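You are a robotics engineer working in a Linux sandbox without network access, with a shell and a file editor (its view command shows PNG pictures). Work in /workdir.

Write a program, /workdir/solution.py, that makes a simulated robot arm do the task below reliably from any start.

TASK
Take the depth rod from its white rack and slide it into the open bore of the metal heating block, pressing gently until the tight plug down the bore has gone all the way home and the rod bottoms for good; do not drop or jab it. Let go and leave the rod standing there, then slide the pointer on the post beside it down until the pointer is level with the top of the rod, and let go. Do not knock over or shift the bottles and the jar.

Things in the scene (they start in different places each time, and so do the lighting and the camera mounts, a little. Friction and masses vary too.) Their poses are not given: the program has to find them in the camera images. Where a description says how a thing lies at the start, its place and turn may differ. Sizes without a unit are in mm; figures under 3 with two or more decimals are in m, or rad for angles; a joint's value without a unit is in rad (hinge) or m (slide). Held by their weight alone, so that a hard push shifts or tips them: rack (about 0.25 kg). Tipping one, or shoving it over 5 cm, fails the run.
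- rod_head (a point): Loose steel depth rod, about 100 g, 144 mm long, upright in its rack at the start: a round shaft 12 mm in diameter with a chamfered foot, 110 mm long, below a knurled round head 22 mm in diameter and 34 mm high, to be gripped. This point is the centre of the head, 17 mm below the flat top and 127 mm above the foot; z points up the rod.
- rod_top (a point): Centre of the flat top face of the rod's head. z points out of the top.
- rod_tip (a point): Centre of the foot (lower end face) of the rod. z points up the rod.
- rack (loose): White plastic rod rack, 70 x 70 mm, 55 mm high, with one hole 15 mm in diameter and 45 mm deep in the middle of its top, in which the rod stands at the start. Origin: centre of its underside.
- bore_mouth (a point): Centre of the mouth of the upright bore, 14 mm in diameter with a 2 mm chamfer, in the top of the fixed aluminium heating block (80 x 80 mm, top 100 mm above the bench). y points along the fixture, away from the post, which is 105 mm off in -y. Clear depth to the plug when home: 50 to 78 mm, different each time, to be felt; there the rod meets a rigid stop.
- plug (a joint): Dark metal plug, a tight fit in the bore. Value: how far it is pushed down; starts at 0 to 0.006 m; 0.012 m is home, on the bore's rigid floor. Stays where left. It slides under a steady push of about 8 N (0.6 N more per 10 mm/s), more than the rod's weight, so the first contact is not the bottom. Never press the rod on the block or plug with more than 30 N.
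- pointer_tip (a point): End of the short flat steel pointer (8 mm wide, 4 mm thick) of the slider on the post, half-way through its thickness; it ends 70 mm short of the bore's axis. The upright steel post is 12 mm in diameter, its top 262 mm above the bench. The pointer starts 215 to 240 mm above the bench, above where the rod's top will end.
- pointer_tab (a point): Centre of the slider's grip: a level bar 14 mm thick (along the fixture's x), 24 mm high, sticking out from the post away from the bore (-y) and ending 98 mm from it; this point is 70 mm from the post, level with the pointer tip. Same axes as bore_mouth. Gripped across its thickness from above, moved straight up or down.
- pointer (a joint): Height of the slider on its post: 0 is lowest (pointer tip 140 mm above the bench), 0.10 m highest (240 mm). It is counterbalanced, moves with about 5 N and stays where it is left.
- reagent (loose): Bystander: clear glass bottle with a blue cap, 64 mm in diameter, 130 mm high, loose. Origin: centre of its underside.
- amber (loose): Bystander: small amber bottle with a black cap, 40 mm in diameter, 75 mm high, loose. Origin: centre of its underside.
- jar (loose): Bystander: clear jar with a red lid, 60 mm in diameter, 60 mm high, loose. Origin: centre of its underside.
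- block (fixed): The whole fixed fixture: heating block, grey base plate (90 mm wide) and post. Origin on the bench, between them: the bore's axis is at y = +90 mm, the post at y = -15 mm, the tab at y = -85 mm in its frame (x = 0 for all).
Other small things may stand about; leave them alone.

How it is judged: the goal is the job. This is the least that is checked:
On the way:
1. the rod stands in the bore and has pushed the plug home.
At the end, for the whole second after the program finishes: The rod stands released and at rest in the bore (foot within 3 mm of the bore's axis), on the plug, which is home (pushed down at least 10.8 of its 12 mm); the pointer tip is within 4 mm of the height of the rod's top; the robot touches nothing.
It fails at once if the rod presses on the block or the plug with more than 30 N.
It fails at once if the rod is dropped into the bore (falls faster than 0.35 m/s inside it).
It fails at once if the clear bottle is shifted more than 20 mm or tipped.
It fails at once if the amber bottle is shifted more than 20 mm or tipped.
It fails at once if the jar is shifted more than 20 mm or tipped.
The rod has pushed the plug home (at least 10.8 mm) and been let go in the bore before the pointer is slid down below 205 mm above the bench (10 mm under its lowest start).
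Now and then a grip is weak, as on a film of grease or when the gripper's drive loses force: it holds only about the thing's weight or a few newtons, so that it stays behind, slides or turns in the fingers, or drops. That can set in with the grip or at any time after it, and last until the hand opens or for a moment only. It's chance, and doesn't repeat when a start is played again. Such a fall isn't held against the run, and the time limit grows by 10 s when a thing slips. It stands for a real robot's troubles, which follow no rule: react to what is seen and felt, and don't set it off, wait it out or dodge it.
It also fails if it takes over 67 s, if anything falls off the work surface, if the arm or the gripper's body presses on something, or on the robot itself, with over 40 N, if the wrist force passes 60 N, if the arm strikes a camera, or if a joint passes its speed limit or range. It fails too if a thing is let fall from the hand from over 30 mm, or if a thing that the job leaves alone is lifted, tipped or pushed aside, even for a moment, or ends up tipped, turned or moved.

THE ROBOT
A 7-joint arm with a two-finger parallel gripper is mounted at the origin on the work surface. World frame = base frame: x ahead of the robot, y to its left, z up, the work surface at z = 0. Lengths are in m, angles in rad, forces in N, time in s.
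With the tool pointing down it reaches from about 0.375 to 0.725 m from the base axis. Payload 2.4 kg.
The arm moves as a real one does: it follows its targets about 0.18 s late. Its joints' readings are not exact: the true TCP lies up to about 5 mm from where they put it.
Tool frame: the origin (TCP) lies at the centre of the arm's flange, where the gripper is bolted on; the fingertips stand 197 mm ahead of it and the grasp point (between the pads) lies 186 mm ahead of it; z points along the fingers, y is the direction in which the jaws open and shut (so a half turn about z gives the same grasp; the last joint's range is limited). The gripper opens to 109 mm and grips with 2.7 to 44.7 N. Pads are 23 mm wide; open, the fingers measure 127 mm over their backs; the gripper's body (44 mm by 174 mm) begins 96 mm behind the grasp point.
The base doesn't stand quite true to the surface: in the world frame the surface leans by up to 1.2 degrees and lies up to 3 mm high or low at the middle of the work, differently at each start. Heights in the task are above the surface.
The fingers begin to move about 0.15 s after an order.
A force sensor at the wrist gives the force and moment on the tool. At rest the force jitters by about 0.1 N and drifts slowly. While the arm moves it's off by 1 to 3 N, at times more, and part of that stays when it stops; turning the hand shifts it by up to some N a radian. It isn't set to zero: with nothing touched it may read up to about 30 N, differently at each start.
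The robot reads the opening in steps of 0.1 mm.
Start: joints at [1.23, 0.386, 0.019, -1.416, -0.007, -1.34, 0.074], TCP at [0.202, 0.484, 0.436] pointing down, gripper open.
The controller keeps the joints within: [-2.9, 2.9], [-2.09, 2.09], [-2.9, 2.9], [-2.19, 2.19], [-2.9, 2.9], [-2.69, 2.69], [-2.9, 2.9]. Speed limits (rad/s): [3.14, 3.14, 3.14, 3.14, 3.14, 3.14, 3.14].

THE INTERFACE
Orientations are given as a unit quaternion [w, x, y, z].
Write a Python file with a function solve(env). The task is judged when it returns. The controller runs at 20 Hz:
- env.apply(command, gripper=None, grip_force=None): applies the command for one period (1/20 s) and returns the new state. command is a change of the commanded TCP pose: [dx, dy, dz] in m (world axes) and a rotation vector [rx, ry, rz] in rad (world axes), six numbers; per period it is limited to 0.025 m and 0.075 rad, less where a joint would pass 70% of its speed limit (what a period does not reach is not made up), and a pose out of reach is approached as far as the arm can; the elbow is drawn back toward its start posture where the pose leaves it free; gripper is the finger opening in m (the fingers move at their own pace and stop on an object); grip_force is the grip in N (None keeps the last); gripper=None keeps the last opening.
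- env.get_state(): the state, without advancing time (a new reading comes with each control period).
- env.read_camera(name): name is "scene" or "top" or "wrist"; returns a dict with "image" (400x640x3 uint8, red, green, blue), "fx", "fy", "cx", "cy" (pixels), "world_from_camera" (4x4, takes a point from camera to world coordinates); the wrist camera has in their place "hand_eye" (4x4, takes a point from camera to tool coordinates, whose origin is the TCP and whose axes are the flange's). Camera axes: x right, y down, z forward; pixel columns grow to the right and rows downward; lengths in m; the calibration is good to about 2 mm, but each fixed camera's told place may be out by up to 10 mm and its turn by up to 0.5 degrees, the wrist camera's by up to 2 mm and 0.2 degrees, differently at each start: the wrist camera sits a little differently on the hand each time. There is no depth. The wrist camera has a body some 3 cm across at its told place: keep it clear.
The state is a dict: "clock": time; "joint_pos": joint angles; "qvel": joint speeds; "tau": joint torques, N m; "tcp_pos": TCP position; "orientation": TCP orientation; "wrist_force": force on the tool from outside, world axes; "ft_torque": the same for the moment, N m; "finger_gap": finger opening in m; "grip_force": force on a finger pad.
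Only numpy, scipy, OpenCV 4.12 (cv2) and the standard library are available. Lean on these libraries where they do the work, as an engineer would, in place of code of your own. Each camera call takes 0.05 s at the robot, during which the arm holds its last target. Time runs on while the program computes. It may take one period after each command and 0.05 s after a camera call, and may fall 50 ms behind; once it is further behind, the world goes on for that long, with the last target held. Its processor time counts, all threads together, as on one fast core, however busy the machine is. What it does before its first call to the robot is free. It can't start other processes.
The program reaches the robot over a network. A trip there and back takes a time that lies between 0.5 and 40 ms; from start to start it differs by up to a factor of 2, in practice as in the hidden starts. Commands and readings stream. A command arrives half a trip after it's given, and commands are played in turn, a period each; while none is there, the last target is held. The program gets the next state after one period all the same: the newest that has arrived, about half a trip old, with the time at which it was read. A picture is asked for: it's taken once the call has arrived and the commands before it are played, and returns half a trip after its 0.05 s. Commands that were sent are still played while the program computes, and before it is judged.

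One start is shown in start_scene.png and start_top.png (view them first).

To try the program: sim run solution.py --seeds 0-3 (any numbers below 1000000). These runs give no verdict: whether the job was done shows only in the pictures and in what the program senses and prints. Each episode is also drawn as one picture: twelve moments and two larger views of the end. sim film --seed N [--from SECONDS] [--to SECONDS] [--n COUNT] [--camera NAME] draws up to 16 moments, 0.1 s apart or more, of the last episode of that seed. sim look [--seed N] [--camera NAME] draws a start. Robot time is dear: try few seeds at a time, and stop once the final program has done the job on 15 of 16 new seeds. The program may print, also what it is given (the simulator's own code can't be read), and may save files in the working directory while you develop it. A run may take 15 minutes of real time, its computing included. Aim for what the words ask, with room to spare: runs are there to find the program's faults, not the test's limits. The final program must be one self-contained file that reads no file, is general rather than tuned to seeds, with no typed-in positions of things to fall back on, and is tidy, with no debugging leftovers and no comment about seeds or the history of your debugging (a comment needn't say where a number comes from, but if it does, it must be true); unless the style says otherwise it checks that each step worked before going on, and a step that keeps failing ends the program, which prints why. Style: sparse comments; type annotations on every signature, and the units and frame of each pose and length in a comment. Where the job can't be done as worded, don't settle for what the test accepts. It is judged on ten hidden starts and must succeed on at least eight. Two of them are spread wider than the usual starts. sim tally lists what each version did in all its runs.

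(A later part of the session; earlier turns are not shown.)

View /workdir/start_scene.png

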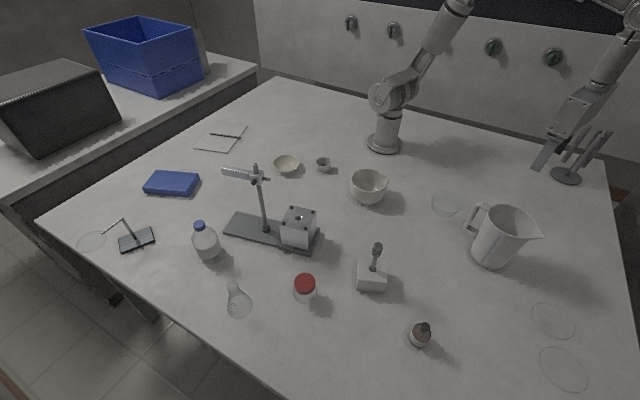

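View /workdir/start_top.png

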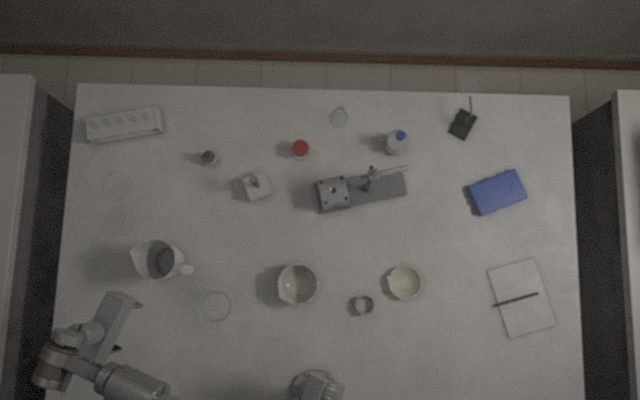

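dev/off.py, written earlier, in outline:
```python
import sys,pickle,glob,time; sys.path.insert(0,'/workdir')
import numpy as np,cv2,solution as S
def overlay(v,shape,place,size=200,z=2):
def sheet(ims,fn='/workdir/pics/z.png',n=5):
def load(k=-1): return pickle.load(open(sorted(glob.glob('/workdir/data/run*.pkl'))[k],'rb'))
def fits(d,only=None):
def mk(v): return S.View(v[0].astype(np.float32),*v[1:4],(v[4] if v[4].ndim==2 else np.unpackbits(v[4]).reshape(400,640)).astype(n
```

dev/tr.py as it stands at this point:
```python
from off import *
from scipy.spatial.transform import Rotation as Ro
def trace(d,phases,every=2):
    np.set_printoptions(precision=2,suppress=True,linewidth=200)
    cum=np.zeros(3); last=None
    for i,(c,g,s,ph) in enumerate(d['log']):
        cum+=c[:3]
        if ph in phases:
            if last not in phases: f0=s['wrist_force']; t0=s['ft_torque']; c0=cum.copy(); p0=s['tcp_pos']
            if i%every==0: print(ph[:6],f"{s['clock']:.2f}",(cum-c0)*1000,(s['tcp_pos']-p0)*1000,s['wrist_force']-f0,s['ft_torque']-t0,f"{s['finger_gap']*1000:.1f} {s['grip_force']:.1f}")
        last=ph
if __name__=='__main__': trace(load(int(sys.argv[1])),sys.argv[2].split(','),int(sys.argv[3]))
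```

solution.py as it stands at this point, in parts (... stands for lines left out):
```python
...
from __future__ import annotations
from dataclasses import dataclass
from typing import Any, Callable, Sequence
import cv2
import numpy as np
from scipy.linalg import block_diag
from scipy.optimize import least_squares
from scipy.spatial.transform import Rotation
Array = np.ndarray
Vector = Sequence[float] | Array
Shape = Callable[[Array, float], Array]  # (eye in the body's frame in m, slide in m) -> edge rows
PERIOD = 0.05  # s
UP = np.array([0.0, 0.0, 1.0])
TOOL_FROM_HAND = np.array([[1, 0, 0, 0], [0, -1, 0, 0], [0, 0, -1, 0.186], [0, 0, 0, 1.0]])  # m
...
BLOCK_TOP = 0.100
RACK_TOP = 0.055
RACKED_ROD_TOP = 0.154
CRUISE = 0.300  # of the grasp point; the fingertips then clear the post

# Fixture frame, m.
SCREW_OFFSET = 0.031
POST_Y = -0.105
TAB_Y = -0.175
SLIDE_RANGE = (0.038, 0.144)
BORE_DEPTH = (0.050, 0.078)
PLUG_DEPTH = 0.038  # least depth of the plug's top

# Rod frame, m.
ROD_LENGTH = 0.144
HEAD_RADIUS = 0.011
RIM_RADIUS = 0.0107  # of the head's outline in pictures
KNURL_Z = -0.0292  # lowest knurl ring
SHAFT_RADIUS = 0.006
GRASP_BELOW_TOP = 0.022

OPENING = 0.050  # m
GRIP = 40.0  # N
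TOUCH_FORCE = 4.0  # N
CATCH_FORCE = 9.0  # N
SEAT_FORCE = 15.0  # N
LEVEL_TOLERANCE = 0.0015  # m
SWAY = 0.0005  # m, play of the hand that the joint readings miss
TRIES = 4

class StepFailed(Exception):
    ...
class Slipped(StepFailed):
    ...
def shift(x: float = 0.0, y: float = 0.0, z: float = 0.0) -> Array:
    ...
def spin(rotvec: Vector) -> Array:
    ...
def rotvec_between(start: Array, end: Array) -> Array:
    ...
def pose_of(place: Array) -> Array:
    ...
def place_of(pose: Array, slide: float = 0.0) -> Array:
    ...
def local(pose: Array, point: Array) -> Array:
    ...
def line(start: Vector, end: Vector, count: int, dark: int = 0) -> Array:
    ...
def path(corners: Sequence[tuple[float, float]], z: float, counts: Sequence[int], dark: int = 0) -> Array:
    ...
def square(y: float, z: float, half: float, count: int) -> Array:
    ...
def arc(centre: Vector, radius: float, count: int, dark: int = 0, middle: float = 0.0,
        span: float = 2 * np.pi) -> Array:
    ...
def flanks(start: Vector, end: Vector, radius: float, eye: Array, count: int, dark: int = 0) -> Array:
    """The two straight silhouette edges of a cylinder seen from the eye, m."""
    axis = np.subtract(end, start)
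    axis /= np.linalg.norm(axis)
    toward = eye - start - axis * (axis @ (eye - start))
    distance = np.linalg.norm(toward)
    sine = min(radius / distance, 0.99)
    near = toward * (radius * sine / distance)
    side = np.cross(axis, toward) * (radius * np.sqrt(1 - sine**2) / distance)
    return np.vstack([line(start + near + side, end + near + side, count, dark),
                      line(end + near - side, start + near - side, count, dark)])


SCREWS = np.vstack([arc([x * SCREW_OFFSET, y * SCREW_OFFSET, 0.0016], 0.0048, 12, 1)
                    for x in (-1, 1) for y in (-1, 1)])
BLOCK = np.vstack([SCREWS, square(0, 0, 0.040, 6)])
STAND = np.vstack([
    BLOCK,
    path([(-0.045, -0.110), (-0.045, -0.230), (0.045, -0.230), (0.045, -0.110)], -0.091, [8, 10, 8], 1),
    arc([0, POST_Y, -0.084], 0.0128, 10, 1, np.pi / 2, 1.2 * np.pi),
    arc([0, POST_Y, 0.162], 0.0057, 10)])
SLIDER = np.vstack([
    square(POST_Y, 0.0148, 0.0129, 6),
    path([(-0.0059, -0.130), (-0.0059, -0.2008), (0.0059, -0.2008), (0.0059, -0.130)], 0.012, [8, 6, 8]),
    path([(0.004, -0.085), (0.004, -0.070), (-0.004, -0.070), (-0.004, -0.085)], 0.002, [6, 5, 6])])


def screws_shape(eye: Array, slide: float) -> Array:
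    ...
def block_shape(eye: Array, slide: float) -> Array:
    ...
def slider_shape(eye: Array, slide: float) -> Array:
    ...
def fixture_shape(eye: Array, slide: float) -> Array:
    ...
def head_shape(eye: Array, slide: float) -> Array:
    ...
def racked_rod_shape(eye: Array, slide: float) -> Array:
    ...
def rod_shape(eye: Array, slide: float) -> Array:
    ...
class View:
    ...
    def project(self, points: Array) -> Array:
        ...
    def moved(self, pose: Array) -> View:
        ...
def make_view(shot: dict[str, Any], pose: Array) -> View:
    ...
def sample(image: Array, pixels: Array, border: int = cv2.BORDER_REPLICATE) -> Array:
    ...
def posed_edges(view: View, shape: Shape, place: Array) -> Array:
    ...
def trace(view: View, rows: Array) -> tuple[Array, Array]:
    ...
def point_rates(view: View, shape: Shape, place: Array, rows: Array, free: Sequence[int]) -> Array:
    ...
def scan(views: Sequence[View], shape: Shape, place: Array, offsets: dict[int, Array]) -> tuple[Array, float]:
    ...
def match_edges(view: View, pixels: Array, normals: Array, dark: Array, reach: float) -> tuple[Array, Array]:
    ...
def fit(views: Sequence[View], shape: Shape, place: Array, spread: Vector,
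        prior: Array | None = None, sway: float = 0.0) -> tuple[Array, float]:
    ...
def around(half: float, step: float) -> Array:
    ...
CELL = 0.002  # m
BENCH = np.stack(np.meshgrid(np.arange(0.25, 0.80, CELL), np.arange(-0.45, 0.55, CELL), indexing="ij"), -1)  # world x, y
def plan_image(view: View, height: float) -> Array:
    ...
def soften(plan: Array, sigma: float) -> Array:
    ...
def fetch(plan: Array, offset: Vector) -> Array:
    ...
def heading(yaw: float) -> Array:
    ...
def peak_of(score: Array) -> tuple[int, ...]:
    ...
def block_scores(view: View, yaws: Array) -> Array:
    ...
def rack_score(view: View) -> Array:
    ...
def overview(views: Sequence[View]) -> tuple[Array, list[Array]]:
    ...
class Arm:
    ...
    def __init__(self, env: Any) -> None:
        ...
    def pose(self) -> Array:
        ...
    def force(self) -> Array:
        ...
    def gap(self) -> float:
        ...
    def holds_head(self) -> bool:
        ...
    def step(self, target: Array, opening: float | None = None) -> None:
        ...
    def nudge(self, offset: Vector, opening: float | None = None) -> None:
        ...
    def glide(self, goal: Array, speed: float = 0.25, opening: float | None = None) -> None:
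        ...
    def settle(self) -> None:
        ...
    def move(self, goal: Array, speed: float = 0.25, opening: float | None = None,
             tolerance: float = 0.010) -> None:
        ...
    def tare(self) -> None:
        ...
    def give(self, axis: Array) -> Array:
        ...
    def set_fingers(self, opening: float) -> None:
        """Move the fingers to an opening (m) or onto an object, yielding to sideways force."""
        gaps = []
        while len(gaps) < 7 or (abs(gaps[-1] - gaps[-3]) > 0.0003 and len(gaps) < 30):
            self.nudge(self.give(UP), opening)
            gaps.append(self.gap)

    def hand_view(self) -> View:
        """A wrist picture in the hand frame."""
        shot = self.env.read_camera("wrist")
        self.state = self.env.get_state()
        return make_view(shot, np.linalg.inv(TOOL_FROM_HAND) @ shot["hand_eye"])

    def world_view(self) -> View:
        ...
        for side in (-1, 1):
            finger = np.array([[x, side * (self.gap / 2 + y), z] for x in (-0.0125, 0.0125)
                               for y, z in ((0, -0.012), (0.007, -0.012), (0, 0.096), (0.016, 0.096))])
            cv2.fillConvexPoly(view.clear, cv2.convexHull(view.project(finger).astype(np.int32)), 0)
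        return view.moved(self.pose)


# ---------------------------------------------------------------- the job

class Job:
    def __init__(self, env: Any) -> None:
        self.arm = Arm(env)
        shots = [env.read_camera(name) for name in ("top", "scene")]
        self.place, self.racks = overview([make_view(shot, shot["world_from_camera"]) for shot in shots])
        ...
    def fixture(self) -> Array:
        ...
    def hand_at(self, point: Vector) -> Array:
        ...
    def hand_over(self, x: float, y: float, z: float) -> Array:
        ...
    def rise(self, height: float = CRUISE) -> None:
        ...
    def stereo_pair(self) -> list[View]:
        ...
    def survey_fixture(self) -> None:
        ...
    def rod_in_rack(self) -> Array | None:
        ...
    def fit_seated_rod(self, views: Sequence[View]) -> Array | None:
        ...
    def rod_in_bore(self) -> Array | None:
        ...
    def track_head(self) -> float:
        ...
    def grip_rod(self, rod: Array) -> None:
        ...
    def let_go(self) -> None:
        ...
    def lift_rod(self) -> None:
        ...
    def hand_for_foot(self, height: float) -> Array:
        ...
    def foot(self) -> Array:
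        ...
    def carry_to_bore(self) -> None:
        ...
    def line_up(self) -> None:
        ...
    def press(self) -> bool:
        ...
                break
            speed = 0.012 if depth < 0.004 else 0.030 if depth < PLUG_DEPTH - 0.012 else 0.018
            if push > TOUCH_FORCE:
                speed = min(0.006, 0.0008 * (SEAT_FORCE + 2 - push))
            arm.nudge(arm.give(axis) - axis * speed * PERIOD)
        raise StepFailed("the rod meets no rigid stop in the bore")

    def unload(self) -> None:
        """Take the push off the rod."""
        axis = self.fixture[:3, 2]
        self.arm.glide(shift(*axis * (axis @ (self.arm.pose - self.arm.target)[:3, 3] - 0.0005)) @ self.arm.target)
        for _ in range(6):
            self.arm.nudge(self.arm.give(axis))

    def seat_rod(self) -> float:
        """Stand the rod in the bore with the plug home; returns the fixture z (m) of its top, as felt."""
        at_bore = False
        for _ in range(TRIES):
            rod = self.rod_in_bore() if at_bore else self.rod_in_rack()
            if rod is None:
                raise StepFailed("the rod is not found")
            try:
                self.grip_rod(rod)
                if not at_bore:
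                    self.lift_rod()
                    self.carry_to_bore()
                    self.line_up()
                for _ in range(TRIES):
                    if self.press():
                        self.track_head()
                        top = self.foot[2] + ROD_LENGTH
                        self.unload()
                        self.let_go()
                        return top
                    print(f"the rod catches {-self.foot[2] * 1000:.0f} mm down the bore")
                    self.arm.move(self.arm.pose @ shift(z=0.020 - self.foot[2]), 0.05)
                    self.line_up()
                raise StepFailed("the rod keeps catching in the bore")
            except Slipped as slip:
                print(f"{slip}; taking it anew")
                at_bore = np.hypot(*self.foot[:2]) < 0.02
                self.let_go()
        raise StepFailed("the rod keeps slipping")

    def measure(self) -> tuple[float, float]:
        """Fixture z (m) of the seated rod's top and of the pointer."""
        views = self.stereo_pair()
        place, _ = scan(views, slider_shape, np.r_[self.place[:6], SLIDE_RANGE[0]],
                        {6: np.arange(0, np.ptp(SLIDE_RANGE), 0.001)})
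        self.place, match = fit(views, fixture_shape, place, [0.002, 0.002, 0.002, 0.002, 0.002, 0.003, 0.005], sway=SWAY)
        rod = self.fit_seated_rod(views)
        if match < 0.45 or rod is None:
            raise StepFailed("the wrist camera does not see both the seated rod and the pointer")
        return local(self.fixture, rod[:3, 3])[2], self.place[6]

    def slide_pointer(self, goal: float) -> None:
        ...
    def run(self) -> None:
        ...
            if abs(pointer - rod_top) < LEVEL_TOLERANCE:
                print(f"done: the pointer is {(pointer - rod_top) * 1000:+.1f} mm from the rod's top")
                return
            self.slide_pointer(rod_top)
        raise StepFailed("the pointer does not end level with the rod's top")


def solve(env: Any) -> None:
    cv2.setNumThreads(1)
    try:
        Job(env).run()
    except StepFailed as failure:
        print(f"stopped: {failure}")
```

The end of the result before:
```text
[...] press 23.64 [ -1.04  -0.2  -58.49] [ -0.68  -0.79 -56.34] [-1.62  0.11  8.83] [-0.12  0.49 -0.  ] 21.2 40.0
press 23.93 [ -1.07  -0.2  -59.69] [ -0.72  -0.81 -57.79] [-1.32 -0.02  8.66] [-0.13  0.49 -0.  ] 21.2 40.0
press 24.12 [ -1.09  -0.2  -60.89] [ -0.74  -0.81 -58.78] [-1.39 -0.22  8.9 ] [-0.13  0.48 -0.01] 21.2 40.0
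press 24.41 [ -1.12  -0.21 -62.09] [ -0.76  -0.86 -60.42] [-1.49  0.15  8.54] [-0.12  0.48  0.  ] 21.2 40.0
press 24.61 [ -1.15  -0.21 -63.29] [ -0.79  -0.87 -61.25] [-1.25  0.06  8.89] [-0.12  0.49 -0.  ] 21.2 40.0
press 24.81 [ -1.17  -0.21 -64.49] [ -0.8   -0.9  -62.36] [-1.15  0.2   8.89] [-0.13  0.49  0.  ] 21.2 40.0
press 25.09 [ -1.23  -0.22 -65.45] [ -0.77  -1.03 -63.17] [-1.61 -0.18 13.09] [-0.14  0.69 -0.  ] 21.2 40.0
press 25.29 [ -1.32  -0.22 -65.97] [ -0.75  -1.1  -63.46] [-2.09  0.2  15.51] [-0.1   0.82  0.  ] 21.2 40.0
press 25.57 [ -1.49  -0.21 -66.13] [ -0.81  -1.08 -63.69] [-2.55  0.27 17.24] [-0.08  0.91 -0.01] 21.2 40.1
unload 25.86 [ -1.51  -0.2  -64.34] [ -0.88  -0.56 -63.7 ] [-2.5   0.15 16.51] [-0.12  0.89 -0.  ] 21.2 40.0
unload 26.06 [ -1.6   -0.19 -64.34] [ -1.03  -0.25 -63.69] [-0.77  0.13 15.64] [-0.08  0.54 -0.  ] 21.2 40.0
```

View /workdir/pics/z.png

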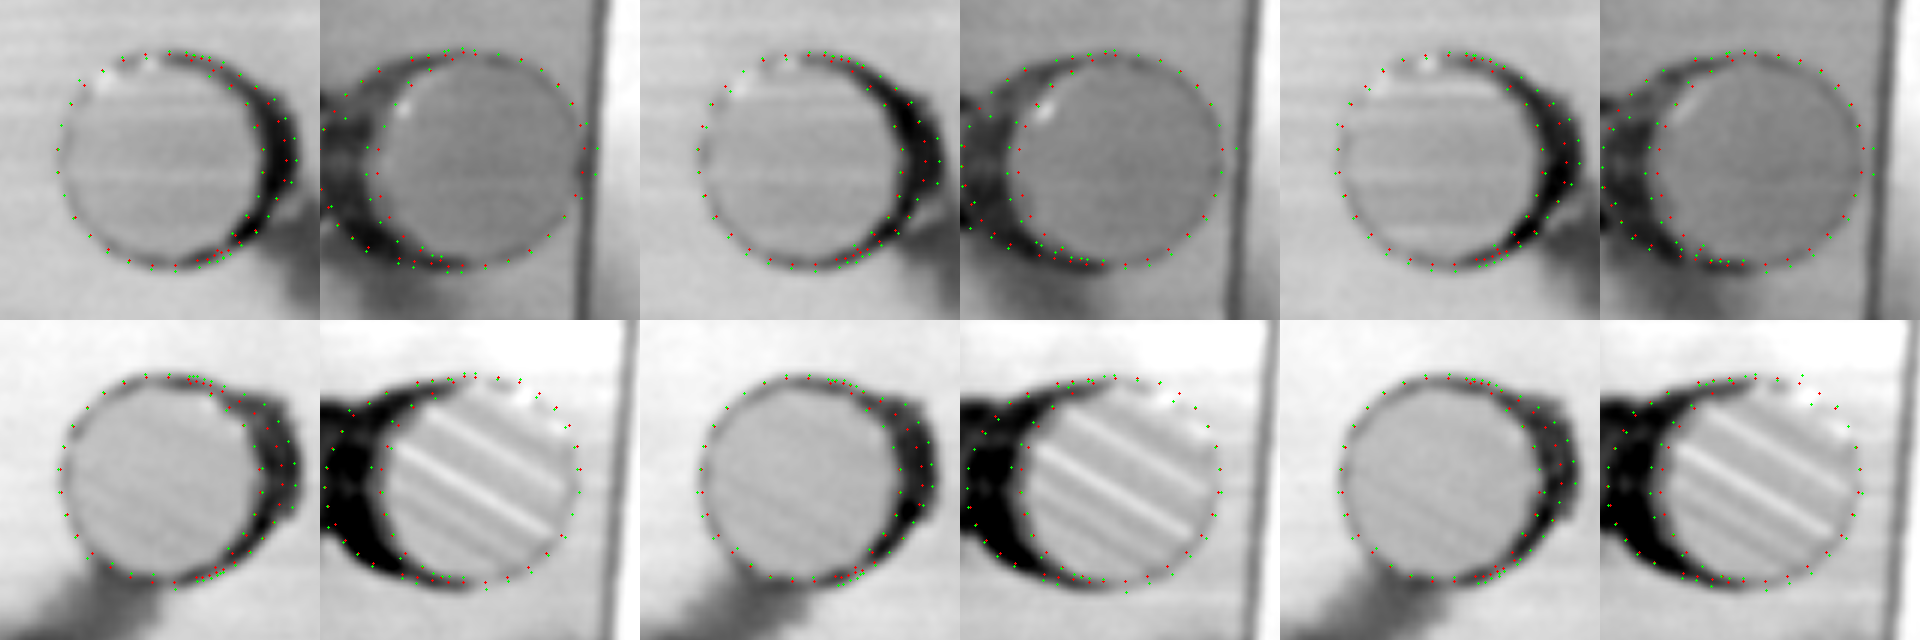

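```bash
cd /workdir; python3 - <<'E'
s=open('solution.py').read()
def R(a,b,n=1):
    global s
    assert a in s,a
    s=s.replace(a,b) if n==0 else s.replace(a,b,n)
a=s.index('    def hand_view');b=s.index('# ---------------------------------------------------------------- the job')
s=s[:a]+'''    def feel(self, axis: Array, reach: float) -> Array:
        """Go down a unit axis, at most `reach` (m), to a light touch; returns the hand's world position, m."""
        self.tare()
        for _ in range(int(reach / (FEEL_SPEED * PERIOD))):
            self.nudge(-axis * FEEL_SPEED * PERIOD)
            if self.force @ axis > TOUCH_FORCE:
                point = self.pose[:3, 3]
                self.nudge(axis * 0.004)
                return point
        raise StepFailed("the fingertips do not meet the surface they feel for")

    def hand_view(self, masked: bool = False) -> View:
        """A wrist picture in the hand frame, with the fingers masked or not."""
        shot = self.env.read_camera("wrist")
        self.state = self.env.get_state()
        view = make_view(shot, np.linalg.inv(TOOL_FROM_HAND) @ shot["hand_eye"])
        for side in (-1, 1) if masked else ():
            finger = np.array([[x, side * (self.gap / 2 + y), z] for x in (-0.0125, 0.0125)
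                               for y, z in ((0, -0.012), (0.007, -0.012), (0, 0.096), (0.016, 0.096))])
            cv2.fillConvexPoly(view.clear, cv2.convexHull(view.project(finger).astype(np.int32)), 0)
        return view

    def world_view(self) -> View:
        """A wrist picture in the world frame, fingers masked; the hand must be at rest."""
        return self.hand_view(masked=True).moved(self.pose)


'''+s[b:]
R("GRIP = 40.0  # N\n","FINGERTIP = 0.011  # m below the grasp point\nFEEL_SPEED = 0.012  # m/s\nGRIP = 40.0  # N\n")
a=s.index('    def unload');b=s.index('    def seat_rod')
s=s[:a]+s[b:]
R('''    def seat_rod(self) -> float:
        """Stand the rod in the bore with the plug home; returns the fixture z (m) of its top, as felt."""''','''    def seat_rod(self) -> float:
        """Stand the rod in the bore with the plug home; returns the rough fixture z (m) of its top."""''')
R("self.unload()\n","self.arm.glide(self.arm.target @ shift(z=0.004), 0.08)\n")
a=s.index('    def measure');b=s.index('def solve(')
s=s[:a]+'''    def feel_rod_top(self, rough: float) -> float:
        """Fixture z (m) of the seated rod's top: the fingertips touch the block astride the rod, then the rod."""
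        arm, axis = self.arm, self.fixture[:3, 2]
        arm.move(self.hand_over(0, 0, FINGERTIP + 0.007) @ shift(y=-self.jaw_offset), 0.15)
        block = arm.feel(axis, 0.018)
        above = self.hand_over(0, 0, rough + FINGERTIP + 0.010) @ shift(y=-self.jaw_offset)
        arm.move(above)
        arm.set_fingers(0.002)
        top = axis @ (arm.feel(axis, 0.024) - block)
        print("block", local(self.fixture, block)[2] - FINGERTIP, "rough", rough, "top", top)
        if not BORE_DEPTH[0] - 0.003 < ROD_LENGTH - top < BORE_DEPTH[1] + 0.003:
            raise StepFailed(f"the rod's top stands {top * 1000:.0f} mm above the block, so it is not seated")
        return top

    def slide_pointer(self, goal: float) -> None:
        """Move the pointer toward a fixture z (m); gives up early if the tab slips in the fingers."""
        arm, axis = self.arm, self.fixture[:3, 2]
        self.rise()
        arm.glide(self.hand_over(0, TAB_Y, CRUISE - BLOCK_TOP), opening=OPENING)
        arm.move(self.hand_over(0, TAB_Y, self.place[6] - 0.003) @ shift(y=-self.jaw_offset), 0.12, tolerance=0.002)
        arm.tare()
        arm.set_fingers(0.0)
        end = axis @ arm.pose[:3, 3] + goal - self.place[6]
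        gripped, _ = fit([arm.hand_view(masked=True)], slider_shape,
                         place_of(np.linalg.inv(arm.pose) @ self.fixture, self.place[6]),
                         [0.001, 0.001, 0, 0, 0, 0.003, 0.001])
        for count in range(1, 160):
            left = end - axis @ arm.pose[:3, 3]
            if abs(left) < 0.0008:
                break
            if count % 12 == 0:
                seen, _ = scan([arm.hand_view(masked=True)], slider_shape, gripped, {6: around(0.030, 0.001)})
                print("tab", round(1000 * (seen[6] - gripped[6])), round(_, 2), end="; ")
                if abs(seen[6] - gripped[6]) > 0.005 or abs(arm.gap - TAB_THICKNESS) > 0.003:
                    print("the tab slips in the fingers; taking it anew")
                    break
            arm.nudge(arm.give(axis) + axis * PERIOD * np.clip(1.8 * left + 0.001 * np.sign(left), -0.04, 0.04))
        self.let_go()

    def see_pointer(self) -> float:
        """Fixture z (m) of the pointer; also checks that the rod still stands in the bore."""
        views = self.stereo_pair()
        place, _ = scan(views, slider_shape, np.r_[self.place[:6], SLIDE_RANGE[0]],
                        {6: np.arange(0, np.ptp(SLIDE_RANGE), 0.001)})
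        self.place, match = fit(views, fixture_shape, place, [0.002, 0.002, 0.002, 0.002, 0.002, 0.003, 0.005], sway=SWAY)
        if match < 0.45:
            raise StepFailed("the wrist camera does not find the pointer")
        rod = self.fit_seated_rod(views)
        if rod is None:
            raise StepFailed("the rod is no longer seen in the bore")
        print("stereo", local(self.fixture, rod[:3, 3]))
        return self.place[6]

    def run(self) -> None:
        self.survey_fixture()
        rod_top = self.feel_rod_top(self.seat_rod())
        for _ in range(TRIES):
            self.slide_pointer(rod_top)
            error = self.see_pointer() - rod_top
            if abs(error) < LEVEL_TOLERANCE:
                print(f"done: depth {(ROD_LENGTH - rod_top) * 1000:.1f} mm, pointer {error * 1000:+.1f} mm off level")
                return
        raise StepFailed("the pointer does not end level with the rod's top")


'''+s[b:]
R("TAB_Y = -0.175\n","TAB_Y = -0.175\nTAB_THICKNESS = 0.014\n")
open('solution.py','w').write(s)
E
cat > dev/truth.py <<'E'
exec(open('/workdir/dev/rec.py').read().replace('def solve(','def solve0('))
def main(e):
    S.cv2.setNumThreads(1)
    j=S.Job(e)
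    try: j.run()
    except S.StepFailed as f: print('stopped',f); return
    if e.last['clock']>54: return
    a=j.arm; ax=j.fixture[:3,2]; h=j.place[6]; S.TOUCH_FORCE=1.8; S.FEEL_SPEED=0.005
    a.glide(j.hand_over(0,0,.2)); a.move(j.hand_over(0,0,h+.011+.007)@S.shift(y=-j.jaw_offset)); r=a.feel(ax,.015)
    a.glide(j.hand_over(0,0,h+.03)); a.move(j.hand_over(0,-.064,h+.011+.009)@S.shift(y=-j.jaw_offset)); p=a.feel(ax,.015)
    print('TOUCH pointer centre - rod top mm',(ax@(p-r)-.002)*1000); a.glide(a.target@S.shift(z=.03))
def solve(env): solve0(env,main)
E
sim run dev/truth.py --seeds 1-3; sim run dev/truth.py --seeds 13-13
```

```text
seed 1: ran (51.28 s, 0.97 s of it while the program computed)
  peaks (forces smoothed over 0.04 s; joint_speed as a share of its limit): {'wrist_N': 16.29, 'joint_speed': 0.49}
  printed:
    rack 0.607936685120469 0.84375
    foot [0.0019 0.0002 0.007 ] [-0.0005  0.0018  0.0235 -0.0095 -0.0026 -0.      0.    ]
    block 0.000683286467604162 rough 0.08571008184081624 top 0.0850410864512126
    tab 1 0.51; tab -1 0.43; seated 0.40281801297285214 0.6666666666666666
    stereo [ 0.0003 -0.0001  0.0836]
    done: depth 59.0 mm, pointer +0.1 mm off level
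    TOUCH pointer centre - rod top mm -1.2599524707299514
    survey_fixture@0.0 seat_rod@5.8 rod_in_rack@5.8 grip_rod@9.0 lift_rod@11.6 carry_to_bore@12.7 line_up@16.0 press@19.2 let_go@25.7 feel_rod_top@26.4 slide_pointer@32.0 let_go@37.9 see_pointer@38.6
    match bloc:0.94 fixt:0.65 rack:0.84 head:0.58 head:0.52 head:0.56 rod_:0.63 bloc:0.68 head:0.46 head:0.54 slid:0.42 fixt:0.68 head:0.67
    /workdir/data/run1799218684023.pkl
seed 2: ran (53.62 s, 0.78 s of it while the program computed)
  peaks (forces smoothed over 0.04 s; joint_speed as a share of its limit): {'wrist_N': 16.76, 'joint_speed': 0.34}
  printed:
    rack 0.5422158195982835 0.84375
    foot [0.0008 0.0004 0.0067] [-0.0008 -0.0007  0.0219  0.0014 -0.0036  0.      0.    ]
    block 0.000923088995847577 rough 0.09001272057236542 top 0.09067454799263702
    tab 1 0.57; tab 1 0.52; seated 0.4143386357542971 0.75
    stereo [ 0.0003 -0.0011  0.091 ]
    done: depth 53.3 mm, pointer -0.4 mm off level
    TOUCH pointer centre - rod top mm -1.2804876153174127
    survey_fixture@0.0 seat_rod@6.2 rod_in_rack@6.2 grip_rod@9.7 lift_rod@12.3 carry_to_bore@13.4 line_up@17.6 press@22.5 let_go@28.6 feel_rod_top@29.2 slide_pointer@34.6 let_go@40.5 see_pointer@41.2
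    match bloc:0.93 fixt:0.72 rack:0.84 head:0.67 head:0.65 head:0.67 rod_:0.78 bloc:0.67 head:0.65 head:0.56 slid:0.61 fixt:0.72 head:0.75
    /workdir/data/run1799218690731.pkl
seed 3: ran (50.98 s, 0.92 s of it while the program computed)
  peaks (forces smoothed over 0.04 s; joint_speed as a share of its limit): {'wrist_N': 15.51, 'joint_speed': 0.44}
  printed:
    rack 0.588891179200218 0.796875
    foot [0.0011 0.0011 0.007 ] [-0.0019  0.0001  0.0229 -0.0043 -0.0041  0.      0.    ]
    block 0.0001623658356025206 rough 0.07821620015707972 top 0.07810052929705052
    tab 1 0.56; tab 0 0.44; seated 0.46066196200045817 0.75
    stereo [ 0.0003 -0.0001  0.0768]
    done: depth 65.9 mm, pointer -0.6 mm off level
    TOUCH pointer centre - rod top mm -1.6901136245788073
    survey_fixture@0.0 seat_rod@6.2 rod_in_rack@6.2 grip_rod@9.2 lift_rod@11.7 carry_to_bore@12.8 line_up@15.8 press@19.0 let_go@25.4 feel_rod_top@26.1 slide_pointer@31.6 let_go@37.6 see_pointer@38.3
    match bloc:0.92 fixt:0.69 rack:0.80 head:0.60 head:0.58 head:0.54 rod_:0.67 bloc:0.79 head:0.54 head:0.54 slid:0.61 fixt:0.70 head:0.75
    /workdir/data/run1799218684484.pkl
seed 1 drawn, picture: /workdir/pics/film_27_1.png
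seed 2 drawn, picture: /workdir/pics/film_27_2.png
seed 3 drawn, picture: /workdir/pics/film_27_3.png
3 run
seed 13: ran (53.68 s, 0.62 s of it while the program computed)
  peaks (forces smoothed over 0.04 s; joint_speed as a share of its limit): {'wrist_N': 16.74, 'joint_speed': 0.37}
  printed:
    rack 0.5156542104128506 0.734375
    foot [0.0003 0.     0.0077] [-0.0004 -0.0009  0.0241  0.0018 -0.0025  0.      0.    ]
    block -0.0004001103241446386 rough 0.0924259526639623 top 0.09252530512877542
    tab 1 0.58; tab 1 0.53; seated 0.4735375386926744 0.7708333333333334
    stereo [0.0004 0.     0.0914]
    done: depth 51.5 mm, pointer -0.8 mm off level
    TOUCH pointer centre - rod top mm -1.1048791552380957
    survey_fixture@0.0 seat_rod@6.4 rod_in_rack@6.4 grip_rod@10.1 lift_rod@12.6 carry_to_bore@13.7 line_up@18.2 press@20.9 let_go@27.4 feel_rod_top@28.1 slide_pointer@33.9 let_go@39.8 see_pointer@40.5
    match bloc:0.94 fixt:0.70 rack:0.73 head:0.60 head:0.54 head:0.67 rod_:0.56 bloc:0.72 head:0.56 head:0.67 slid:0.55 fixt:0.70 head:0.77
    /workdir/data/run1799218765765.pkl
seed 13 drawn, picture: /workdir/pics/film_28_13.png
1 run
```

```bash
cd /workdir; sed -i 's/square(POST_Y, 0.0148,/square(POST_Y, 0.0156,/; s/(0.0059, -0.130)\], 0.012,/(0.0059, -0.130)], 0.0128,/; s/(-0.004, -0.085)\], 0.002,/(-0.004, -0.085)], 0.0028,/' solution.py; sim run dev/rec.py --seeds 5-10 | grep -v drawn
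```

```text
seed 5: ran (49.53 s, 0.72 s of it while the program computed)
  peaks (forces smoothed over 0.04 s; joint_speed as a share of its limit): {'wrist_N': 15.28, 'joint_speed': 0.34}
  printed:
    rack 0.5094073181603864 0.71875
    the rod stays behind in the rack; taking it anew
    rack 0.5047523088191117 0.703125
    foot [ 0.0024 -0.0008  0.0069] [-0.0004 -0.0003  0.0225 -0.0063 -0.0105 -0.      0.    ]
    block 0.0011483547619891895 rough 0.08886628822407935 top 0.08921277101921428
    tab 1 0.59; tab 1 0.52; tab 1 0.45; seated 0.483596774429607 0.7604166666666666
    stereo [ 0.0005 -0.0009  0.0885]
    done: depth 54.8 mm, pointer +0.3 mm off level
    survey_fixture@0.0 seat_rod@5.8 rod_in_rack@5.8 grip_rod@8.9 lift_rod@11.4 let_go@13.1 rod_in_rack@13.7 grip_rod@15.2 lift_rod@17.7 carry_to_bore@18.8 line_up@21.7 press@25.0 let_go@31.5 feel_rod_top@32.2 slide_pointer@37.7 let_go@43.8 see_pointer@44.5
    match bloc:0.92 fixt:0.68 rack:0.72 head:0.54 head:0.62 rack:0.70 head:0.60 head:0.65 head:0.67 rod_:0.70 bloc:0.69 head:0.69 slid:0.48 fixt:0.68 head:0.76
    /workdir/data/run1799218869841.pkl
seed 6: ran (45.03 s, 0.88 s of it while the program computed)
  peaks (forces smoothed over 0.04 s; joint_speed as a share of its limit): {'wrist_N': 16.93, 'joint_speed': 0.37}
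  printed:
    rack 0.5706095104561104 0.765625
    foot [ 0.0007 -0.0012  0.0069] [-0.0002 -0.0005  0.0225 -0.0009  0.0048 -0.      0.    ]
    block -0.0005514477353019895 rough 0.08020448507289978 top 0.07998129109557178
    tab -2 0.53; tab -1 0.49; tab -3 0.41; seated 0.45191467022207876 0.7083333333333334
    stereo [0.0003 0.0005 0.0788]
    done: depth 64.0 mm, pointer +0.3 mm off level
    survey_fixture@0.0 seat_rod@6.5 rod_in_rack@6.5 grip_rod@9.6 lift_rod@12.1 carry_to_bore@13.2 line_up@16.2 press@19.3 let_go@26.4 feel_rod_top@27.1 slide_pointer@32.7 let_go@39.1 see_pointer@39.8
    match bloc:0.94 fixt:0.70 rack:0.77 head:0.60 head:0.69 head:0.62 rod_:0.74 bloc:0.82 head:0.65 head:0.50 slid:0.37 fixt:0.74 head:0.71
    /workdir/data/run1799218851154.pkl
seed 7: ran (45.48 s, 0.79 s of it while the program computed)
  peaks (forces smoothed over 0.04 s; joint_speed as a share of its limit): {'wrist_N': 15.82, 'joint_speed': 0.35}
  printed:
    rack 0.6211510695223588 0.78125
    foot [ 0.0015 -0.0004  0.0075] [-0.0003  0.0005  0.0219 -0.0038 -0.0017  0.      0.    ]
    block 0.0004945821896467761 rough 0.07752169423406911 top 0.07794898559962173
    tab 1 0.55; tab 1 0.47; tab -1 0.39; seated 0.5699042982686049 0.8645833333333334
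    stereo [0.0008 0.0004 0.0765]
    done: depth 66.1 mm, pointer +0.2 mm off level
    survey_fixture@0.0 seat_rod@6.1 rod_in_rack@6.1 grip_rod@9.4 lift_rod@11.9 carry_to_bore@13.0 line_up@16.5 press@20.3 let_go@27.3 feel_rod_top@28.0 slide_pointer@33.5 let_go@39.7 see_pointer@40.4
    match bloc:0.90 fixt:0.66 rack:0.78 head:0.52 head:0.65 head:0.50 rod_:0.62 bloc:0.85 head:0.54 head:0.58 slid:0.56 fixt:0.69 head:0.86
    /workdir/data/run1799218851874.pkl
seed 8: ran (44.33 s, 1.01 s of it while the program computed)
  peaks (forces smoothed over 0.04 s; joint_speed as a share of its limit): {'wrist_N': 15.59, 'joint_speed': 0.44}
  printed:
    rack 0.4863972328274361 0.703125
    foot [ 0.0021 -0.0015  0.0068] [-0.0013  0.0014  0.0225 -0.0117  0.0067 -0.      0.    ]
    block -0.0006526447401530057 rough 0.07017698960894314 top 0.06996771555496298
    tab -3 0.47; tab -1 0.36; tab -3 0.31; seated 0.47041828161611426 0.6770833333333334
    stereo [ 0.0004 -0.0001  0.0663]
    done: depth 74.0 mm, pointer +0.8 mm off level
    survey_fixture@0.0 seat_rod@5.9 rod_in_rack@5.9 grip_rod@9.0 lift_rod@11.4 carry_to_bore@12.6 line_up@15.4 press@18.6 let_go@26.0 feel_rod_top@26.6 slide_pointer@32.1 let_go@38.5 see_pointer@39.2
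    match bloc:0.81 fixt:0.68 rack:0.70 head:0.52 head:0.52 head:0.54 rod_:0.63 bloc:0.85 head:0.60 head:0.56 slid:0.46 fixt:0.70 head:0.68
    /workdir/data/run1799218855842.pkl
seed 9: ran (50.28 s, 0.92 s of it while the program computed)
  peaks (forces smoothed over 0.04 s; joint_speed as a share of its limit): {'wrist_N': 16.95, 'joint_speed': 0.44}
  printed:
    rack 0.5134953727013021 0.765625
    foot [0.0006 0.0001 0.0071] [-0.0012 -0.0006  0.0233  0.0004  0.0001  0.      0.    ]
    block 0.00031609735320748365 rough 0.09116097780696328 top 0.09030366019140701
    tab 1 0.57; tab 1 0.49; seated 0.39601346940220983 0.65625
    stereo [ 0.0006 -0.0002  0.0881]
    tab 1 0.45; seated 0.4368046132961716 0.65625
    stereo [ 0.0009 -0.0004  0.089 ]
    done: depth 53.7 mm, pointer +1.3 mm off level
    survey_fixture@0.0 seat_rod@5.7 rod_in_rack@5.7 grip_rod@8.7 lift_rod@11.2 carry_to_bore@12.4 line_up@15.3 press@17.9 let_go@23.7 feel_rod_top@24.3 slide_pointer@30.0 let_go@35.8 see_pointer@36.5 slide_pointer@40.1 let_go@44.6 see_pointer@45.3
    match bloc:0.93 fixt:0.62 rack:0.77 head:0.62 head:0.65 head:0.62 rod_:0.59 bloc:0.75 head:0.60 head:0.58 slid:0.56 fixt:0.71 head:0.66 slid:0.39 fixt:0.66 head:0.66
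    /workdir/data/run1799218922660.pkl
seed 10: ran (45.96 s, 0.96 s of it while the program computed)
  peaks (forces smoothed over 0.04 s; joint_speed as a share of its limit): {'wrist_N': 15.88, 'joint_speed': 0.35}
  printed:
    rack 0.6164076878067545 0.796875
    foot [ 0.0014 -0.0004  0.0062] [-0.0007  0.0012  0.0218 -0.0076  0.0018  0.      0.    ]
    block 0.002126494412625581 rough 0.07357306716104287 top 0.07396633025771501
    tab -1 0.57; tab 1 0.52; tab -2 0.43; seated 0.48744512332640677 0.7916666666666666
    stereo [0.0003 0.0006 0.0722]
    done: depth 70.0 mm, pointer -0.1 mm off level
    survey_fixture@0.0 seat_rod@6.7 rod_in_rack@6.7 grip_rod@9.9 lift_rod@12.5 carry_to_bore@13.6 line_up@17.3 press@20.5 let_go@27.9 feel_rod_top@28.6 slide_pointer@33.7 let_go@40.2 see_pointer@40.9
    match bloc:0.91 fixt:0.69 rack:0.80 head:0.46 head:0.44 head:0.48 rod_:0.75 bloc:0.78 head:0.56 head:0.52 slid:0.46 fixt:0.75 head:0.79
    /workdir/data/run1799218918382.pkl
6 run
```

```bash
cd /workdir/dev; python3 -c "
from off import *
import tr
def ov(d,only):
    ims=[]
    for vs,sh,p0,(p,m),ph,t in d['fits']:
        if sh in only:
            print(ph,t,p0*1000,p*1000,m,[(v[3]-v[5])[:2,3]*1000 for v in vs])
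            for v in vs: ims.append(overlay(mk(v),S.slider_shape,p))
    return ims
sheet(ov(ld(922660),('fixture_shape','slider_shape'))+ov(ld(855842),('slider_shape',))+ov(ld(851154),('slider_shape',)))
tr.trace(ld(922660),['slide_pointer','let_go'],4)" | tail -75
```

View /workdir/pics/z.png

```text
survey_fixture 5.725 [492.2601  76.8358  96.8091 -10.      20.     189.5048 128.    ] [492.2922  76.842   97.1699  -7.3205  15.7322 189.1911 128.9173] 0.6243781094527363 [array([0.1127, 0.2591]), array([-0.1136, -0.2593])]
slide_pointer 34.1167 [  175.0685    -0.303   -125.6301    -0.2991     0.1911 -1571.3367   128.9173] [  174.615     -1.0192  -125.6301    -0.2991     0.1911 -1567.9935   129.404 ] 0.5633802816901409 [array([0., 0.])]
see_pointer 40.1167 [491.6474  76.377   97.1699  -7.3205  15.7322 189.1911  89.    ] [492.2503  76.8469  97.0865  -6.5477  16.8312 189.7787  88.6105] 0.7089552238805971 [array([-0.1077,  0.2904]), array([ 0.07  , -0.3253])]
slide_pointer 43.6583 [  174.7832    -1.483    -85.3387    -3.0334    -0.1598 -1571.2193    88.6105] [  174.6263    -1.4659   -85.3387    -3.0334    -0.1598 -1569.2532    90.2935] 0.39436619718309857 [array([0., 0.])]
see_pointer 48.8917 [492.2503  76.8469  97.0865  -6.5477  16.8312 189.7787  90.    ] [492.2847  76.8553  97.1138  -6.2871  16.915  189.3071  91.638 ] 0.6616915422885572 [array([-0.0324,  0.293 ]), array([ 0.0302, -0.2936])]
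slide_pointer 36.3333 [  175.2954     1.0548  -120.7413    -1.0843     0.4798 -1571.5255   124.1213] [  174.9722     0.4082  -120.7413    -1.0843     0.4798 -1570.0033   124.8299] 0.4647887323943662 [array([0., 0.])]
slide_pointer 36.85 [  175.0359    -0.0775  -133.6425    -0.0208     0.0479 -1571.1463   136.8025] [  175.0938    -0.6196  -133.6425    -0.0208     0.0479 -1569.6904   137.3408] 0.36619718309859156 [array([0., 0.])]
let_go 23.73 [0. 0. 0.] [0. 0. 0.] [0. 0. 0.] [0. 0. 0.] 21.2 40.0
let_go 23.93 [0. 0. 0.] [ 0.05 -0.12 -0.22] [  0.93  -0.04 -11.33] [ 0.07 -0.23 -0.  ] 27.2 0.0
let_go 24.13 [0. 0. 0.] [-0.33 -0.7  -0.32] [  0.4    0.08 -12.2 ] [ 0.08 -0.22  0.01] 48.9 0.0
let_go 24.33 [0. 0. 0.] [-0.37 -0.89 -0.29] [  0.7   -0.06 -11.7 ] [ 0.08 -0.23  0.  ] 50.0 0.0
slide_ 30.13 [0.12 0.05 7.51] [-0.34 -0.05  0.01] [-0.43 -0.11 -2.49] [ 0.03 -0.07 -0.01] 2.0 3.1
slide_ 30.33 [ 0.62  0.29 39.49] [-0.16 -0.02  9.96] [ 1.52 -0.21 -9.66] [ 0.01 -0.15  0.01] 2.0 0.0
slide_ 30.53 [ 1.22  0.57 77.23] [ 1.04  0.47 41.42] [-0.17 -0.8  -8.54] [ 0.02 -0.17 -0.01] 2.0 0.0
slide_ 30.73 [ 1.55  0.72 98.6 ] [ 1.8   0.77 76.44] [ 0.85  0.29 -8.11] [ 0.02 -0.16 -0.01] 2.0 0.0
slide_ 30.93 [ 3.22 -7.79 99.46] [ 1.74  0.68 96.29] [ 0.79 -0.09 -7.74] [ 0.02 -0.16 -0.  ] 2.0 0.0
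slide_ 31.13 [  9.93 -42.3   99.04] [  3.44  -8.64 100.84] [ 0.22  0.64 -7.55] [ 0.07 -0.15  0.01] 21.5 0.0
slide_ 31.33 [ 19.54 -91.77  98.44] [  9.2  -44.14 102.69] [-1.06  0.16 -7.89] [ 0.02 -0.12 -0.01] 47.8 0.0
slide_ 31.53 [  28.71 -139.     97.86] [ 18.73 -91.9  102.26] [-0.33 -0.3  -8.  ] [ 0.01 -0.16 -0.01] 50.0 0.0
slide_ 31.73 [  34.27 -167.58   97.51] [  27.17 -140.23  101.71] [-0.44 -0.36 -8.9 ] [-0.02 -0.16 -0.01] 50.0 0.0
slide_ 31.93 [  34.97 -171.42   95.65] [  32.43 -166.51  100.83] [ 0.2  -0.89 -8.18] [-0.03 -0.16  0.  ] 50.0 0.0
slide_ 32.13 [  34.67 -171.54   82.2 ] [  34.1  -171.16   97.88] [ 0.68  0.23 -8.24] [ 0.01 -0.16  0.  ] 50.0 0.0
slide_ 32.33 [  34.18 -171.73   60.43] [  34.76 -171.2    83.41] [-0.49  0.26 -8.92] [ 0.01 -0.16  0.  ] 50.0 0.0
slide_ 32.53 [  33.69 -171.91   38.67] [  33.95 -171.3    61.88] [-1.04  0.79 -8.45] [ 0.01 -0.16  0.  ] 50.0 0.0
slide_ 32.73 [  33.39 -172.03   25.21] [  33.51 -171.52   41.11] [ 0.33 -0.62 -8.8 ] [ 0.02 -0.15 -0.  ] 50.0 0.0
slide_ 32.93 [  33.35 -172.04   23.4 ] [  33.05 -172.11   28.73] [ 0.09 -0.5  -9.19] [ 0.01 -0.16 -0.  ] 50.0 0.0
slide_ 33.13 [  33.35 -172.04   23.4 ] [  32.97 -172.24   26.  ] [ 0.08 -0.35 -8.38] [ 0.02 -0.16  0.  ] 50.0 0.0
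slide_ 33.33 [  33.35 -172.04   23.4 ] [  33.07 -172.11   25.46] [ 0.15 -0.26 -8.48] [ 0.02 -0.15  0.  ] 50.0 0.0
slide_ 33.53 [  33.35 -172.04   23.4 ] [  33.16 -172.08   25.18] [ 0.2  -0.38 -8.5 ] [ 0.02 -0.16  0.  ] 50.0 0.0
slide_ 33.73 [  33.35 -172.04   23.4 ] [  33.24 -172.07   24.94] [ 0.19 -0.28 -8.45] [ 0.   -0.17  0.  ] 37.5 0.0
slide_ 33.93 [  33.35 -172.04   23.4 ] [  33.41 -172.03   24.76] [ 0.63 -0.56 -7.88] [ 0.   -0.11 -0.  ] 13.9 40.0
slide_ 34.22 [  33.29 -172.07   19.4 ] [  33.34 -172.03   24.76] [ 0.47 -0.37 -7.97] [ 0.03 -0.13 -0.  ] 13.9 40.0
slide_ 34.42 [  33.16 -172.13   11.4 ] [  32.78 -171.94   22.47] [ 0.7  -0.17 -2.52] [ 0.18  0.15 -0.01] 13.9 40.0
slide_ 34.62 [  33.04 -172.19    3.4 ] [  32.13 -171.88   16.67] [ 1.19 -0.3  -2.36] [ 0.16  0.28 -0.  ] 13.9 40.0
slide_ 34.89 [  32.91 -172.25   -4.59] [  31.96 -171.95    7.44] [ 1.4  -0.22 -3.25] [0.17 0.3  0.  ] 13.9 40.0
slide_ 35.09 [  32.8  -172.3   -11.61] [  31.85 -172.      0.7 ] [ 0.65 -0.04 -2.72] [ 0.18  0.32 -0.01] 13.9 40.0
slide_ 35.29 [  32.73 -172.33  -16.1 ] [  31.77 -172.05   -5.96] [ 0.55  0.32 -2.69] [ 0.17  0.32 -0.01] 13.9 40.0
slide_ 35.57 [  32.7  -172.35  -18.24] [  31.69 -172.09  -11.15] [ 0.51  0.03 -3.44] [ 0.16  0.31 -0.  ] 13.9 40.0
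slide_ 35.77 [  32.68 -172.36  -19.16] [  31.66 -172.11  -12.84] [ 0.63  0.02 -3.4 ] [ 0.16  0.31 -0.  ] 13.9 40.0
let_go 35.97 [  32.68 -172.36  -19.3 ] [  31.65 -172.11  -13.78] [ 0.2   0.49 -3.46] [ 0.15  0.31 -0.01] 13.9 40.0
let_go 36.17 [  32.68 -172.36  -19.3 ] [  31.9  -172.39  -15.99] [ 0.64  0.1  -8.28] [ 0.01 -0.15  0.  ] 33.4 0.0
let_go 36.37 [  32.68 -172.36  -19.3 ] [  32.11 -172.38  -16.93] [-0.04  0.06 -8.11] [ 0.   -0.16 -0.01] 49.6 0.0
slide_ 40.38 [-0.24 -0.95  2.42] [ 0.06 -0.02  0.76] [-0.04 -0.07  0.16] [ 0.    0.01 -0.  ] 2.0 0.0
slide_ 40.58 [ -6.46 -22.44   1.96] [-0.03 -0.65  2.02] [0.52 0.18 0.22] [ 0.    0.01 -0.  ] 8.0 0.0
slide_ 40.77 [-17.84 -61.71   1.13] [ -6.18 -23.31   1.87] [0.93 0.85 0.09] [ 0.03  0.   -0.  ] 36.0 0.0
slide_ 40.98 [-28.42 -98.25   0.36] [-17.02 -62.08   1.6 ] [ 0.19 -0.32 -0.55] [-0.    0.01  0.  ] 49.8 0.0
slide_ 41.17 [ -32.7  -113.      0.05] [ -27.99 -100.25    1.13] [ 0.24 -0.95  1.22] [-0.07  0.01 -0.  ] 50.0 0.0
slide_ 41.38 [ -32.86 -113.06   -7.61] [ -31.78 -110.65   -0.03] [ 0.59  1.02 -0.12] [ 0.09 -0.01  0.  ] 50.0 0.0
slide_ 41.58 [ -33.3  -113.21  -28.54] [ -32.38 -111.37   -8.37] [ 0.89 -0.06  1.01] [-0.  0.  0.] 50.0 0.0
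slide_ 41.77 [ -33.9  -113.42  -57.13] [ -34.36 -113.69  -27.89] [-0.11  0.26  0.73] [0.02 0.04 0.  ] 50.0 0.0
slide_ 41.98 [ -34.51 -113.64  -85.72] [ -34.8  -114.5   -55.68] [ 0.9  -0.08 -0.2 ] [-0.  0.  0.] 50.0 0.0
slide_ 42.17 [ -34.95 -113.79 -106.65] [ -35.37 -114.75  -83.28] [-1.25 -0.21  0.51] [ 0.    0.01 -0.  ] 50.0 0.0
slide_ 42.38 [ -35.11 -113.85 -114.31] [ -35.49 -114.54 -103.76] [ 1.09  0.17 -0.34] [-0.    0.01 -0.  ] 50.0 0.0
slide_ 42.58 [ -35.11 -113.85 -114.31] [ -35.24 -113.89 -112.  ] [0.22 0.15 0.41] [ 0.    0.   -0.01] 50.0 0.0
slide_ 42.77 [ -35.11 -113.85 -114.31] [ -35.11 -113.6  -113.27] [0.31 0.02 0.12] [-0.   -0.   -0.01] 50.0 0.0
slide_ 42.98 [ -35.11 -113.85 -114.31] [ -35.1  -113.59 -113.5 ] [0.53 0.23 0.38] [-0. -0. -0.] 50.0 0.0
slide_ 43.17 [ -35.11 -113.85 -114.31] [ -35.11 -113.59 -113.55] [0.32 0.05 0.46] [-0.01  0.01  0.01] 49.0 0.0
slide_ 43.38 [ -35.11 -113.85 -114.31] [ -35.13 -113.59 -113.57] [ 0.52 -0.11  0.16] [-0.01 -0.    0.  ] 23.2 0.0
slide_ 43.58 [ -35.18 -113.85 -114.31] [ -35.46 -113.65 -113.64] [-2.04 -0.35  2.94] [0.02 0.41 0.01] 13.9 40.0
slide_ 43.86 [ -35.42 -113.92 -113.5 ] [ -35.42 -113.59 -113.63] [-3.12 -0.89  3.12] [-0.07  0.61 -0.01] 13.9 40.0
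slide_ 44.06 [ -35.71 -113.99 -112.68] [ -35.41 -113.65 -113.65] [-2.89 -0.55  3.49] [-0.06  0.65 -0.  ] 13.9 40.0
slide_ 44.34 [ -35.91 -114.03 -111.86] [ -35.47 -113.71 -113.56] [-0.7  -0.91 -2.41] [-0.25  0.12  0.01] 13.9 40.0
slide_ 44.54 [ -35.9  -114.02 -111.12] [ -35.64 -113.71 -113.02] [ 0.07 -1.46 -4.93] [-0.32  0.02 -0.  ] 13.9 40.0
let_go 44.74 [ -35.9  -114.02 -110.97] [ -35.8  -113.69 -111.38] [ 0.3  -1.11 -5.08] [-0.31  0.02  0.01] 13.9 40.0
let_go 44.94 [ -35.9  -114.02 -110.97] [ -35.76 -113.26 -109.23] [0.86 0.16 0.71] [0.   0.01 0.01] 33.4 0.0
let_go 45.14 [ -35.9  -114.02 -110.97] [ -35.77 -113.34 -109.22] [0.34 0.3  0.34] [ 0.01  0.01 -0.01] 49.6 0.0
```

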